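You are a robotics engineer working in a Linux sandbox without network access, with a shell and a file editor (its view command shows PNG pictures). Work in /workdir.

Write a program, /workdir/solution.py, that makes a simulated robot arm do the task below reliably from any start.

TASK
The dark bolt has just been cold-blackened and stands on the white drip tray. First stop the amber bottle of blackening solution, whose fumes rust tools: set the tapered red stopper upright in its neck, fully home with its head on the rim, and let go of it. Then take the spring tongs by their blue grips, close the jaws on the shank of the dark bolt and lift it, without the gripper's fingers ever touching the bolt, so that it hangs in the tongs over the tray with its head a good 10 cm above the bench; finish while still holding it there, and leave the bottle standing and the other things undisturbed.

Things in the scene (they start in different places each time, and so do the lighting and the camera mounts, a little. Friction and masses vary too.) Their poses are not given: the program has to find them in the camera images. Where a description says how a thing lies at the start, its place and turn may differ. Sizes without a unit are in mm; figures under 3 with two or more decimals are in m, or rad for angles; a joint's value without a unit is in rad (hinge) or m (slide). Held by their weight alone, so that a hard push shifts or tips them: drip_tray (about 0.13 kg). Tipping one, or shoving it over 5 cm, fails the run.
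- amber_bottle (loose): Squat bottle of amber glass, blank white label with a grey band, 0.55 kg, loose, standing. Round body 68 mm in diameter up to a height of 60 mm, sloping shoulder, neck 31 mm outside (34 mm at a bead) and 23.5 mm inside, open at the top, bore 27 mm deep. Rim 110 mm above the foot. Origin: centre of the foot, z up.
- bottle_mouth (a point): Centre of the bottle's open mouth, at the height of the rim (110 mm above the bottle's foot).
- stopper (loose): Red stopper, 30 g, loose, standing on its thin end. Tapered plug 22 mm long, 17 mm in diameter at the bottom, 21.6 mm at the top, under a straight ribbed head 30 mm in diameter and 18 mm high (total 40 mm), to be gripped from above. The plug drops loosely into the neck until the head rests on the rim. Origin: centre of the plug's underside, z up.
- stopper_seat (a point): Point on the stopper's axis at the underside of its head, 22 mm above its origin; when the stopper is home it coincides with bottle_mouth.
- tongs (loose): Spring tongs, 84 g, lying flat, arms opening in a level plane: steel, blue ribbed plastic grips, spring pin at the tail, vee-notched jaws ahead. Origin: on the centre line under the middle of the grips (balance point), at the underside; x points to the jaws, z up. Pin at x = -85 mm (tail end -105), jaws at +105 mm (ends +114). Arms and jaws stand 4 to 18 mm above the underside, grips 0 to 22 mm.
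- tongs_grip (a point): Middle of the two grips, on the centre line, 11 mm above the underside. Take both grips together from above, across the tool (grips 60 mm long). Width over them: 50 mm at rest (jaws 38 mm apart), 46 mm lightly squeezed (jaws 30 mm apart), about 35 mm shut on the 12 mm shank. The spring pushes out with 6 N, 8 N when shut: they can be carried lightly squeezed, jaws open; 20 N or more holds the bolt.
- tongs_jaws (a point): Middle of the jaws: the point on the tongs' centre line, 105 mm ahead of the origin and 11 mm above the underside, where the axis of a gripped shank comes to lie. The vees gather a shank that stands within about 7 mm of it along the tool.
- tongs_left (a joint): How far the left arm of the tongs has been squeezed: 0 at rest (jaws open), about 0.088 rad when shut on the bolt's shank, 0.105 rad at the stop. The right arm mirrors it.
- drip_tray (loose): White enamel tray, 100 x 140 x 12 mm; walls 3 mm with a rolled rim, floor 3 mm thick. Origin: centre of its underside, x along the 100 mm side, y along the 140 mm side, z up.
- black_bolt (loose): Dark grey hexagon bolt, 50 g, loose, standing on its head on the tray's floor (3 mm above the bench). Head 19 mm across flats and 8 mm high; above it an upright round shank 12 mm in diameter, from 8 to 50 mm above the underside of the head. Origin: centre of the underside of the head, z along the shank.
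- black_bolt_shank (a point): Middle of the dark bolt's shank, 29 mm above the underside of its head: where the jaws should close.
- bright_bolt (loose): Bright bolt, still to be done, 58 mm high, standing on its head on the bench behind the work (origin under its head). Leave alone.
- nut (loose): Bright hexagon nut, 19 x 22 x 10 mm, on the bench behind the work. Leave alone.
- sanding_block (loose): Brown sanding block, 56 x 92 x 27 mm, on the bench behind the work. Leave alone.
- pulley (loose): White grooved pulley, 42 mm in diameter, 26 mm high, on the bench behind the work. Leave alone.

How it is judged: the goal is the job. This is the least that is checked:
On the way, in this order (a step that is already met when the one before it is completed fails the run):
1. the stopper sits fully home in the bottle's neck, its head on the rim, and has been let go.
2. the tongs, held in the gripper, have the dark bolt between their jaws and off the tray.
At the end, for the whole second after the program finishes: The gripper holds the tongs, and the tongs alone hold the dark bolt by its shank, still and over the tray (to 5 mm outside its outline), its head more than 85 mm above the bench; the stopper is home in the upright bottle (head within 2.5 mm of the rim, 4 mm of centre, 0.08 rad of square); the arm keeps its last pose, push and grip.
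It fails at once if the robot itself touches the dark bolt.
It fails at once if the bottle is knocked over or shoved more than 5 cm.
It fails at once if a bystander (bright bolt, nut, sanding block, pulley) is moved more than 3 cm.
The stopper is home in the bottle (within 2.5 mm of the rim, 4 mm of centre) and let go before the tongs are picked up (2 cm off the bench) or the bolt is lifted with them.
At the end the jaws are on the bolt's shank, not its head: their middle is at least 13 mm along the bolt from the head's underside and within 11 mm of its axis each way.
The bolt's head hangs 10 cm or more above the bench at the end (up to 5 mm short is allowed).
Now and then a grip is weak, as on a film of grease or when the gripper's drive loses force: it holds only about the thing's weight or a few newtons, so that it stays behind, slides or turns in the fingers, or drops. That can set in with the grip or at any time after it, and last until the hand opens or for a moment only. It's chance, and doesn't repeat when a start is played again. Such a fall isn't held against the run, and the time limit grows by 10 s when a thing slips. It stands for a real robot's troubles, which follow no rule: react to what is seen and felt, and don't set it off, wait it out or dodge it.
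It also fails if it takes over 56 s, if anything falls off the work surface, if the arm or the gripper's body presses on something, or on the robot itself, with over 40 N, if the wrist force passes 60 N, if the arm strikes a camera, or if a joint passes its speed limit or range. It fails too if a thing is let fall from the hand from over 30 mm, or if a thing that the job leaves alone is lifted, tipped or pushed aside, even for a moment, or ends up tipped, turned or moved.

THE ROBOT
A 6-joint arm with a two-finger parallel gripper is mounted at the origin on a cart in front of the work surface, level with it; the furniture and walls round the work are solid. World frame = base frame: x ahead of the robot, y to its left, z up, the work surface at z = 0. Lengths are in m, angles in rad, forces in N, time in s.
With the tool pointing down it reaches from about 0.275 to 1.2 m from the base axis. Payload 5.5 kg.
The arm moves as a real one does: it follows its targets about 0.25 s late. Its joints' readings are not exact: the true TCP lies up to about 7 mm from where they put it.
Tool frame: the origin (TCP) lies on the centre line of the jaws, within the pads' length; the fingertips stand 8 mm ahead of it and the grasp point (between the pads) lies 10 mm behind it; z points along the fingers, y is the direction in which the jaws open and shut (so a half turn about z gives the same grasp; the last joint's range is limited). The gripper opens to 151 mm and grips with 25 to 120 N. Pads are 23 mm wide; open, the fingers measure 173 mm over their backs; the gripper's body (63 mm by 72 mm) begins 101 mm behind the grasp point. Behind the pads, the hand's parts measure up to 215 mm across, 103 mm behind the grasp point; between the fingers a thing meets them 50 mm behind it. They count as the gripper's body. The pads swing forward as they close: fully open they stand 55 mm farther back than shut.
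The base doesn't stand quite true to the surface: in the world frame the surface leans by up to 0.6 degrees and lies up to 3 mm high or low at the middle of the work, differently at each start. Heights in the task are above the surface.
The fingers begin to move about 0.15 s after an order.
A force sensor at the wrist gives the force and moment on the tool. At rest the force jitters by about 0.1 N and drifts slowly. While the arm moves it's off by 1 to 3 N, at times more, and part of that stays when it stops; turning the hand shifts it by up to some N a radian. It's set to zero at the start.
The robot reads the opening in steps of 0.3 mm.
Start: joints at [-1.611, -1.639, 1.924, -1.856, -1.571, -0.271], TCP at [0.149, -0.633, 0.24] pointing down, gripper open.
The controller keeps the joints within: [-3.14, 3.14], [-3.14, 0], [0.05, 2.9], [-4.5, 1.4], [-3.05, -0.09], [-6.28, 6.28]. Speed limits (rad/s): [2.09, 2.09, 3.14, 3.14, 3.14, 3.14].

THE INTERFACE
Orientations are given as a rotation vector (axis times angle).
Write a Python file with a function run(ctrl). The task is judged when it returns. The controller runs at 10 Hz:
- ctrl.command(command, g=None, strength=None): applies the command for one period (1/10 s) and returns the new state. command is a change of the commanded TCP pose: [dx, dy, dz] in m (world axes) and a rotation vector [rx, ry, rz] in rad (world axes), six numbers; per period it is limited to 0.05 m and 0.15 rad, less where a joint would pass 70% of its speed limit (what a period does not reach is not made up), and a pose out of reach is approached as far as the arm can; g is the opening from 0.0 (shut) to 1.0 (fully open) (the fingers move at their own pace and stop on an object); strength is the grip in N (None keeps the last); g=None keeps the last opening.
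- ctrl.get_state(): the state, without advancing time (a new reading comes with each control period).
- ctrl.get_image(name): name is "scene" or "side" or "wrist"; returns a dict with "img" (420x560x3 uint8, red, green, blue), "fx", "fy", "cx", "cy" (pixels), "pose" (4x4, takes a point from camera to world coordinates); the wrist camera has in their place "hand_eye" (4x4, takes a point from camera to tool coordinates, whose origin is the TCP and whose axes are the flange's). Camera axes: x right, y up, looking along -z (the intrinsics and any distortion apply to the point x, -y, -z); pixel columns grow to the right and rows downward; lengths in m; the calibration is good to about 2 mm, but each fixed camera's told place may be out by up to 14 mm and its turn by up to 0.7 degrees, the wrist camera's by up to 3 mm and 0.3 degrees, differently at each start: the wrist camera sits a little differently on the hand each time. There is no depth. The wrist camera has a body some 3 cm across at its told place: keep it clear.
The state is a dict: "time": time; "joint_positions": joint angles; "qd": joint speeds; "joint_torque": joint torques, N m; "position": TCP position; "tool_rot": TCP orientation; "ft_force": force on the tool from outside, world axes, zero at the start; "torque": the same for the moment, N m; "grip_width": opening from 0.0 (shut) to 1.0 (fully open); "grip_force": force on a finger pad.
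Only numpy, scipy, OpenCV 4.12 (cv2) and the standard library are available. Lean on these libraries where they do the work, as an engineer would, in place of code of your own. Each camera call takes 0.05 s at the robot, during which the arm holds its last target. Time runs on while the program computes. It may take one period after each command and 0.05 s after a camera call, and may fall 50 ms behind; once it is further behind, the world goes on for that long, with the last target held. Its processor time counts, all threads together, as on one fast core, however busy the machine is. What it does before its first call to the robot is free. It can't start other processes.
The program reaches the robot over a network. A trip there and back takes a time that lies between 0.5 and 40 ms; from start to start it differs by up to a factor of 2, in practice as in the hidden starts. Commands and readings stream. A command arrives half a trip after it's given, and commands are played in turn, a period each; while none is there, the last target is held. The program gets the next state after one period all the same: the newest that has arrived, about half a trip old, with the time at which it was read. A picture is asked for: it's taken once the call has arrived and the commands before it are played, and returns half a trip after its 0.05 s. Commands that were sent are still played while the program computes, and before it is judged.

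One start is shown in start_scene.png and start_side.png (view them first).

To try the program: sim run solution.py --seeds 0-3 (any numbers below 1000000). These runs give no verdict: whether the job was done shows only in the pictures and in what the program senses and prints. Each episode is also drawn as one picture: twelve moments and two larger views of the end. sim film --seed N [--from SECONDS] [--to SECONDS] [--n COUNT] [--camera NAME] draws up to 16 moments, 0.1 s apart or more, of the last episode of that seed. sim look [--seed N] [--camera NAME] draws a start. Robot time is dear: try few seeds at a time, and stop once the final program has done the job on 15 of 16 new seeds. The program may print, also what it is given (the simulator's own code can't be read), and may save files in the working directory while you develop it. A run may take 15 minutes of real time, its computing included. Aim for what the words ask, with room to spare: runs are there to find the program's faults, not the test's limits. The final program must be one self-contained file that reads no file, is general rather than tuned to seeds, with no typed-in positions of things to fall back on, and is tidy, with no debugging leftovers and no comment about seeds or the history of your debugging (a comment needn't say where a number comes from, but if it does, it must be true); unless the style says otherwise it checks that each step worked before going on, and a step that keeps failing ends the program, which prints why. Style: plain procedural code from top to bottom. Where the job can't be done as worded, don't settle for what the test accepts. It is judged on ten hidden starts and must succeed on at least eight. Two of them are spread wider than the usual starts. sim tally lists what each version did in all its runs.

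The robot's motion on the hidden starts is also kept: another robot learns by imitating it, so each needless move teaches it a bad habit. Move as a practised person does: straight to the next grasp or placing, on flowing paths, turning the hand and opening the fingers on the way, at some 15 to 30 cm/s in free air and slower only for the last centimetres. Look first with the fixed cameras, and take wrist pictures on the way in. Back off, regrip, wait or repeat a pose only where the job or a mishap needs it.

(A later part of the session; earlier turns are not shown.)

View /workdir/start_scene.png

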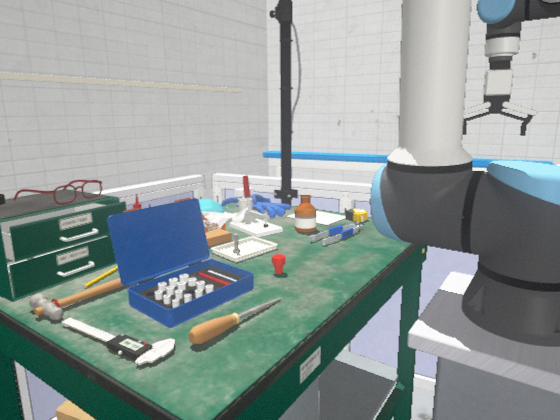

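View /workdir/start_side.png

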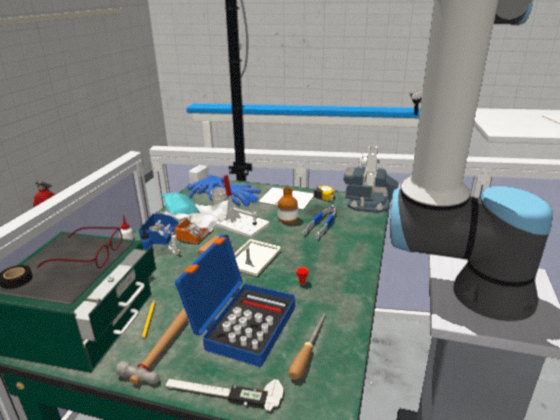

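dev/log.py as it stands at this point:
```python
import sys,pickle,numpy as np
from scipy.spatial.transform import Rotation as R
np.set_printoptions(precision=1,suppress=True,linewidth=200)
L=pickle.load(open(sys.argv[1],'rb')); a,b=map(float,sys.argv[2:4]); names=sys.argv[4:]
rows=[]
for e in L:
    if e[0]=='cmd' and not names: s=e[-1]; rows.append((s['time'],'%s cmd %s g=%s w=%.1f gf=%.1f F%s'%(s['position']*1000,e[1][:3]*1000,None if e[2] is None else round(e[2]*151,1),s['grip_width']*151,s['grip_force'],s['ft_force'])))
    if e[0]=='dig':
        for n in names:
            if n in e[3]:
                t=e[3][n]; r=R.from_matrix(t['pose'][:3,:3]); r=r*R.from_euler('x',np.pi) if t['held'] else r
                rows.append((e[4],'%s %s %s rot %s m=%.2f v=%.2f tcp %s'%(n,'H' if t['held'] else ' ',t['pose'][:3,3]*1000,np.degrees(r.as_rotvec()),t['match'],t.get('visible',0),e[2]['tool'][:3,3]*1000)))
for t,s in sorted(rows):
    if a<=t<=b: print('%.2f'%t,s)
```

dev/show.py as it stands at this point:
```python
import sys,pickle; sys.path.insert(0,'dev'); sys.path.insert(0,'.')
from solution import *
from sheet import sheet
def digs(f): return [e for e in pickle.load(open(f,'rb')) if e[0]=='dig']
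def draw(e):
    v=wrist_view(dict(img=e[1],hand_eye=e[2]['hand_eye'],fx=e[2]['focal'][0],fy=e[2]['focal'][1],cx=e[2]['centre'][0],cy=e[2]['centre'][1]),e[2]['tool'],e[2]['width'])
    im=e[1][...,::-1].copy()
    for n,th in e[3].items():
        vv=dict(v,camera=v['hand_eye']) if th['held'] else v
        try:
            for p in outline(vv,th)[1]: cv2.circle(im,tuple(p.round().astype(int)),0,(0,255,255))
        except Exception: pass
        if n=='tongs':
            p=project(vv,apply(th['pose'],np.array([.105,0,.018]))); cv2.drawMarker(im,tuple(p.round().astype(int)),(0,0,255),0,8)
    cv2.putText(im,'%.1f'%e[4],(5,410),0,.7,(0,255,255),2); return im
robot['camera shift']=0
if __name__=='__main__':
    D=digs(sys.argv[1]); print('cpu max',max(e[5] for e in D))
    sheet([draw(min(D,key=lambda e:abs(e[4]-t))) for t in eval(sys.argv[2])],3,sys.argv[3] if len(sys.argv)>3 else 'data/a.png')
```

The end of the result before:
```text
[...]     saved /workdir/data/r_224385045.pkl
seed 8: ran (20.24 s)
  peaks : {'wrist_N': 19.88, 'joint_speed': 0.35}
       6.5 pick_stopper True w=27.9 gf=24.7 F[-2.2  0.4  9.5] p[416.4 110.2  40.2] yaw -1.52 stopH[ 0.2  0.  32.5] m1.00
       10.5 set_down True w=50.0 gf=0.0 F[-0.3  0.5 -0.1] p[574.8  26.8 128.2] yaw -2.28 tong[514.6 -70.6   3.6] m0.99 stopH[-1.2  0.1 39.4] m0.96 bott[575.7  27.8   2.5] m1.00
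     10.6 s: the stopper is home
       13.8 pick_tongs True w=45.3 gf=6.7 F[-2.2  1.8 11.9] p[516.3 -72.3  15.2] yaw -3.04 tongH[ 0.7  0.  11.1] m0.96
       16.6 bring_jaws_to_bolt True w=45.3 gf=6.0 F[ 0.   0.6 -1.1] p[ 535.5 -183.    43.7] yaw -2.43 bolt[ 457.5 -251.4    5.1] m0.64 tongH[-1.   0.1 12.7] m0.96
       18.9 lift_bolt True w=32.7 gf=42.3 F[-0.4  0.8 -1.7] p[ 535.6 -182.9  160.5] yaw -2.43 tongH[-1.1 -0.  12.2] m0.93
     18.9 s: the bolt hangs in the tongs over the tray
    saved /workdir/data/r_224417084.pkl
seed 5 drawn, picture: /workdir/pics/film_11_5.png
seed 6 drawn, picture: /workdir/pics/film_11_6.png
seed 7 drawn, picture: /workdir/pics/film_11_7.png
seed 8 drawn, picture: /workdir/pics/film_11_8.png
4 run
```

```bash
cd /workdir; wc -l solution.py; find data -size +60M -name 'r_*' | xargs ls -la; sim film --seed 5 --from 16.2 --to 18 --n 4 --camera wrist; python3 dev/log.py data/r_224417084.pkl 6.4 10.6 stopper;python3 dev/log.py data/r_224417084.pkl 6.4 10.6; for f in 224378565 224385045 224417084; do python3 dev/log.py data/r_$f.pkl 15 18 bolt; echo; done;  python3 dev/show.py data/r_224378565.pkl "[15.8,16.3,16.6]" data/b1.png; python3 dev/show.py data/r_224417084.pkl "[15.6,16.1,16.5,7,8.5,9.5]" data/b2.png; python3 -c "
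import cv2,numpy as np; cv2.imwrite('data/a.png',np.vstack([cv2.imread('data/b1.png'),cv2.imread('data/b2.png')]))"
```

View /workdir/data/a.png

```bash
cd /workdir; cp $(ls -t pics/part_* | head -1) data/b.png
```

View /workdir/data/b.png

```text
1147 solution.py
-rw-r--r-- 1 agent agent 67108864 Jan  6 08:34 data/r_224493656.pkl
picture: /workdir/pics/part_2_5.png
6.80 stopper H [ 0.7 -0.1 32.7] rot [-0. -0. -0.] m=1.00 v=0.47 tcp [416.3 110.2  40.3]
7.07 stopper H [ 0.6 -0.1 32.8] rot [-0. -0. -0.] m=1.00 v=0.47 tcp [415.8 110.3  54. ]
7.33 stopper H [ 0.5 -0.1 33. ] rot [-0.  -0.1 -0. ] m=0.92 v=0.47 tcp [419.6 108.7  96.5]
7.59 stopper H [ 0.4 -0.1 33.2] rot [ 0.  -0.1 -0. ] m=0.92 v=0.47 tcp [443.7  96.6 138.9]
7.86 stopper H [ 0.3 -0.  33.2] rot [ 0.  -0.1  0. ] m=0.92 v=0.47 tcp [482.2  76.9 166.6]
8.12 stopper H [ 0.3 -0.  33.7] rot [ 0.  -0.1  0. ] m=0.92 v=0.47 tcp [524.3  55.3 183.1]
8.39 stopper H [ 0.2 -0.  34.2] rot [ 0.  -0.2 -0. ] m=0.92 v=0.47 tcp [558.3  37.6 182.2]
8.66 stopper H [ 0.1 -0.1 34.6] rot [ 0.  -0.3 -0. ] m=0.88 v=0.47 tcp [571.8  30.4 168.1]
8.93 stopper H [-0.8 -0.  38. ] rot [ 0.   0.6 -0.1] m=0.93 v=0.51 tcp [575.2  28.6 155.2]
9.19 stopper H [-1.2  0.1 39.4] rot [ 0.   1.  -0.1] m=0.96 v=0.51 tcp [575.5  28.3 141.5]
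6.44 [416.2 110.2  40.1] cmd [0. 0. 0.] g=None w=27.9 gf=24.0 F[-0.8  0.2 12.5]
6.54 [416.4 110.2  40.2] cmd [0. 0. 0.] g=None w=27.9 gf=24.7 F[-2.2  0.4  9.5]
6.64 [416.3 110.2  40.2] cmd [ 0.  -0.  10.1] g=None w=27.7 gf=24.6 F[-0.4  0.5  3.8]
6.80 [415.9 110.3  44.6] cmd [ 0.   0.  20.3] g=None w=27.7 gf=25.1 F[ 0.   0.3 -1.4]
6.90 [415.8 110.3  52.3] cmd [ 0.5 -0.2 29.8] g=None w=27.7 gf=25.1 F[-0.2  0.5 -1.7]
7.07 [417.1 110.   78.4] cmd [ 7.9 -4.  28.1] g=None w=27.7 gf=25.1 F[ 0.9  0.7 -2. ]
7.17 [419.4 108.8  95.9] cmd [17.4 -8.9 16.5] g=None w=27.7 gf=25.1 F[-0.5  1.4  0.5]
7.33 [431.4 102.9 124.1] cmd [ 21.1 -10.7  11.9] g=None w=27.7 gf=25.1 F[ 1.4  0.2 -2. ]
7.42 [442.   97.4 137.4] cmd [ 20.8 -10.7  12.2] g=None w=27.7 gf=25.1 F[-2.2  0.8 -0.8]
7.59 [466.2  85.2 156.6] cmd [ 21.  -10.7  11.2] g=None w=27.7 gf=25.1 F[0.4 0.2 1.3]
7.69 [480.3  77.9 165.6] cmd [ 21.5 -11.1   6.3] g=None w=27.7 gf=25.1 F[-1.  -0.  -0.4]
7.86 [507.3  64.1 178.6] cmd [ 22.1 -11.3   1.1] g=None w=27.7 gf=25.1 F[-0.4  1.4  0. ]
7.96 [522.4  56.3 182.9] cmd [15.4 -7.9 -2.7] g=None w=27.7 gf=25.1 F[-1.5  0.8  0.7]
8.12 [547.1  43.4 184.9] cmd [ 7.5 -3.8 -8.4] g=None w=27.7 gf=25.1 F[-0.6  0.7  0.1]
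8.22 [557.4  38.1 182.7] cmd [ 2.9 -1.6 -8.8] g=None w=27.7 gf=25.1 F[-0.7 -0.7  0.4]
8.39 [568.2  32.4 174.2] cmd [ 1.3 -0.7 -8.2] g=None w=27.7 gf=25.1 F[ 0.1  0.3 -0.8]
8.49 [571.6  30.6 168.8] cmd [ 0.3 -0.2 -3.1] g=None w=27.7 gf=25.1 F[-0.   1.4 -1. ]
8.66 [574.3  29.  160.7] cmd [-0.   0.  -9.5] g=None w=27.7 gf=25.1 F[-0.1  0.8 -0.2]
8.76 [575.1  28.6 155.9] cmd [-0.  -0.  -6.6] g=None w=27.7 gf=25.1 F[-0.3  1.8  0.2]
8.93 [575.4  28.4 146.4] cmd [-0.  -0.  -4.7] g=None w=27.7 gf=25.1 F[ 0.7  1.2 -1.4]
9.03 [575.5  28.3 142. ] cmd [-0.4 -0.6 -1.4] g=None w=27.7 gf=25.1 F[ 0.7  0.3 -0.8]
9.19 [575.3  28.  136.6] cmd [-0.2 -0.3 -1.6] g=None w=27.7 gf=25.1 F[-0.1  0.7 -0.9]
9.29 [575.2  27.7 134.8] cmd [-0.2 -0.6  0.2] g=None w=27.7 gf=25.1 F[ 0.1  0.8 -0.4]
9.39 [575.   27.4 133.5] cmd [ 0.  0. -1.] g=None w=27.7 gf=25.1 F[ 0.1  0.7 -0.3]
9.49 [574.9  27.1 132.7] cmd [ 0.  0. -1.] g=None w=27.7 gf=25.1 F[-0.7  1.4 -0.3]
9.59 [574.8  26.9 131.8] cmd [ 0.  0. -1.] g=None w=27.7 gf=25.1 F[-0.2  1.3 -0.3]
9.69 [574.8  26.8 130.8] cmd [ 0.  0. -1.] g=None w=27.7 gf=25.1 F[-0.2  0.8 -0.3]
9.79 [574.8  26.8 129.8] cmd [ 0.  0. -1.] g=None w=27.7 gf=25.1 F[0.1 0.6 0.1]
9.89 [574.8  26.8 128.9] cmd [ 0.  0. -1.] g=None w=27.7 gf=25.1 F[ 0.   0.6 -0.2]
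9.99 [575.2  26.7 128.4] cmd [ 0.  0. -1.] g=None w=27.7 gf=26.4 F[-2.1  1.2 12.6]
10.09 [575.9  26.5 128.3] cmd [0.  0.  3.1] g=50.0 w=27.7 gf=27.2 F[-3.6  1.7 20.9]
10.19 [575.8  26.5 128.2] cmd [0. 0. 0.] g=None w=31.6 gf=0.0 F[-0.3  0.6 -0.1]
10.29 [574.8  26.8 127.7] cmd [0. 0. 0.] g=None w=47.5 gf=0.0 F[-0.3  0.9  0.6]
10.39 [574.8  26.8 128. ] cmd [0. 0. 0.] g=None w=50.0 gf=0.0 F[-0.1  0.9  0.1]
10.49 [574.8  26.8 128.2] cmd [0. 0. 0.] g=None w=50.0 gf=0.0 F[-0.3  0.5 -0.1]
15.05 bolt   [ 591.2 -125.9    6.8] rot [-0.   0.1  0. ] m=0.00 v=0.73 tcp [ 434.5 -207.4   52.5]
15.32 bolt   [ 592.5 -126.     7.2] rot [-0.   0.1  0. ] m=0.68 v=0.28 tcp [ 451.4 -210.2   99.3]
15.57 bolt   [ 592.5 -126.     7.2] rot [-0.   0.1  0. ] m=0.46 v=0.28 tcp [ 496.4 -216.5  118.8]
15.84 bolt   [ 589.9 -125.8    8.5] rot [-0.   0.1  0. ] m=0.64 v=1.00 tcp [ 534.  -221.   107.6]
16.11 bolt   [ 589.6 -125.6    9. ] rot [-0.   0.1  0. ] m=0.66 v=1.00 tcp [ 549.1 -222.6   91. ]
16.37 bolt   [ 589.6 -125.9    9.5] rot [-0.   0.1  0. ] m=0.62 v=1.00 tcp [ 552.3 -222.9   71.2]
16.63 bolt   [ 589.6 -125.9    9.5] rot [-0.   0.1  0. ] m=0.45 v=1.00 tcp [ 551.8 -222.8   53.6]
17.70 bolt   [ 589.6 -125.9    9.5] rot [-0.   0.1  0. ] m=0.45 v=1.00 tcp [ 551.  -222.9   39.9]
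17.96 bolt   [ 589.6 -125.9    9.5] rot [-0.   0.1  0. ] m=0.45 v=1.00 tcp [ 550.8 -222.7   43.3]

15.13 bolt   [542.5   3.2   2.3] rot [ 0.1 -0.  -0. ] m=0.00 v=1.00 tcp [ 469.5 -235.4   14.8]
15.39 bolt   [542.5   3.2   2.3] rot [ 0.1 -0.  -0. ] m=0.00 v=1.00 tcp [ 468.6 -234.6   17.5]
15.66 bolt   [542.5   3.2   2.3] rot [ 0.1 -0.  -0. ] m=0.00 v=1.00 tcp [ 469.  -234.3   48.7]
15.92 bolt   [542.5   3.2   2.3] rot [ 0.1 -0.  -0. ] m=0.00 v=1.00 tcp [ 471.9 -221.1   96.2]
16.18 bolt   [542.5   3.2   2.3] rot [ 0.1 -0.  -0. ] m=0.00 v=1.00 tcp [ 480.  -171.   119.5]
16.44 bolt   [542.5   3.2   2.3] rot [ 0.1 -0.  -0. ] m=0.00 v=1.00 tcp [ 487.2 -120.2  114.5]
16.71 bolt   [546.6   0.8   2.7] rot [ 0.1 -0.  -0. ] m=0.76 v=0.80 tcp [490.1 -96.8  96.6]
16.97 bolt   [546.7   0.6   2.9] rot [ 0.1 -0.   0. ] m=0.60 v=1.00 tcp [490.9 -89.2  84.8]
17.23 bolt   [546.6   0.6   2.9] rot [ 0.1 -0.   0. ] m=0.65 v=1.00 tcp [492.4 -88.5  70.8]
17.50 bolt   [546.6   0.8   3. ] rot [ 0.  -0.   0.1] m=0.84 v=1.00 tcp [493.9 -89.2  53.5]

15.03 bolt   [ 457.6 -253.1    3.1] rot [0.  0.  0.2] m=0.66 v=1.00 tcp [ 523.  -108.7  120. ]
15.28 bolt   [ 457.6 -253.1    3.1] rot [0.  0.  0.2] m=0.37 v=1.00 tcp [ 529.7 -145.8  123. ]
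15.55 bolt   [ 457.2 -251.2    3.9] rot [0.  0.  0.3] m=0.76 v=1.00 tcp [ 534.2 -171.9  110.2]
15.81 bolt   [ 457.  -251.1    4.3] rot [0.  0.  0.3] m=0.94 v=1.00 tcp [ 535.6 -181.4   93.5]
16.07 bolt   [ 457.2 -251.2    4.5] rot [ 0.  -0.   0.3] m=0.93 v=1.00 tcp [ 535.9 -183.4   81.9]
16.33 bolt   [ 457.3 -251.4    4.9] rot [ 0.  -0.   0.3] m=0.80 v=1.00 tcp [ 535.7 -183.2   63.5]
16.60 bolt   [ 457.5 -251.4    5.1] rot [ 0.  -0.   0.3] m=0.64 v=1.00 tcp [ 535.6 -183.    49.1]
17.67 bolt   [ 457.5 -251.4    5.1] rot [ 0.  -0.   0.3] m=0.64 v=1.00 tcp [ 535.6 -183.    39.9]
17.93 bolt   [ 457.5 -251.4    5.1] rot [ 0.  -0.   0.3] m=0.64 v=1.00 tcp [ 535.4 -182.8   54. ]

cpu max 0.04007924100000004
cpu max 0.04305563499999998
```

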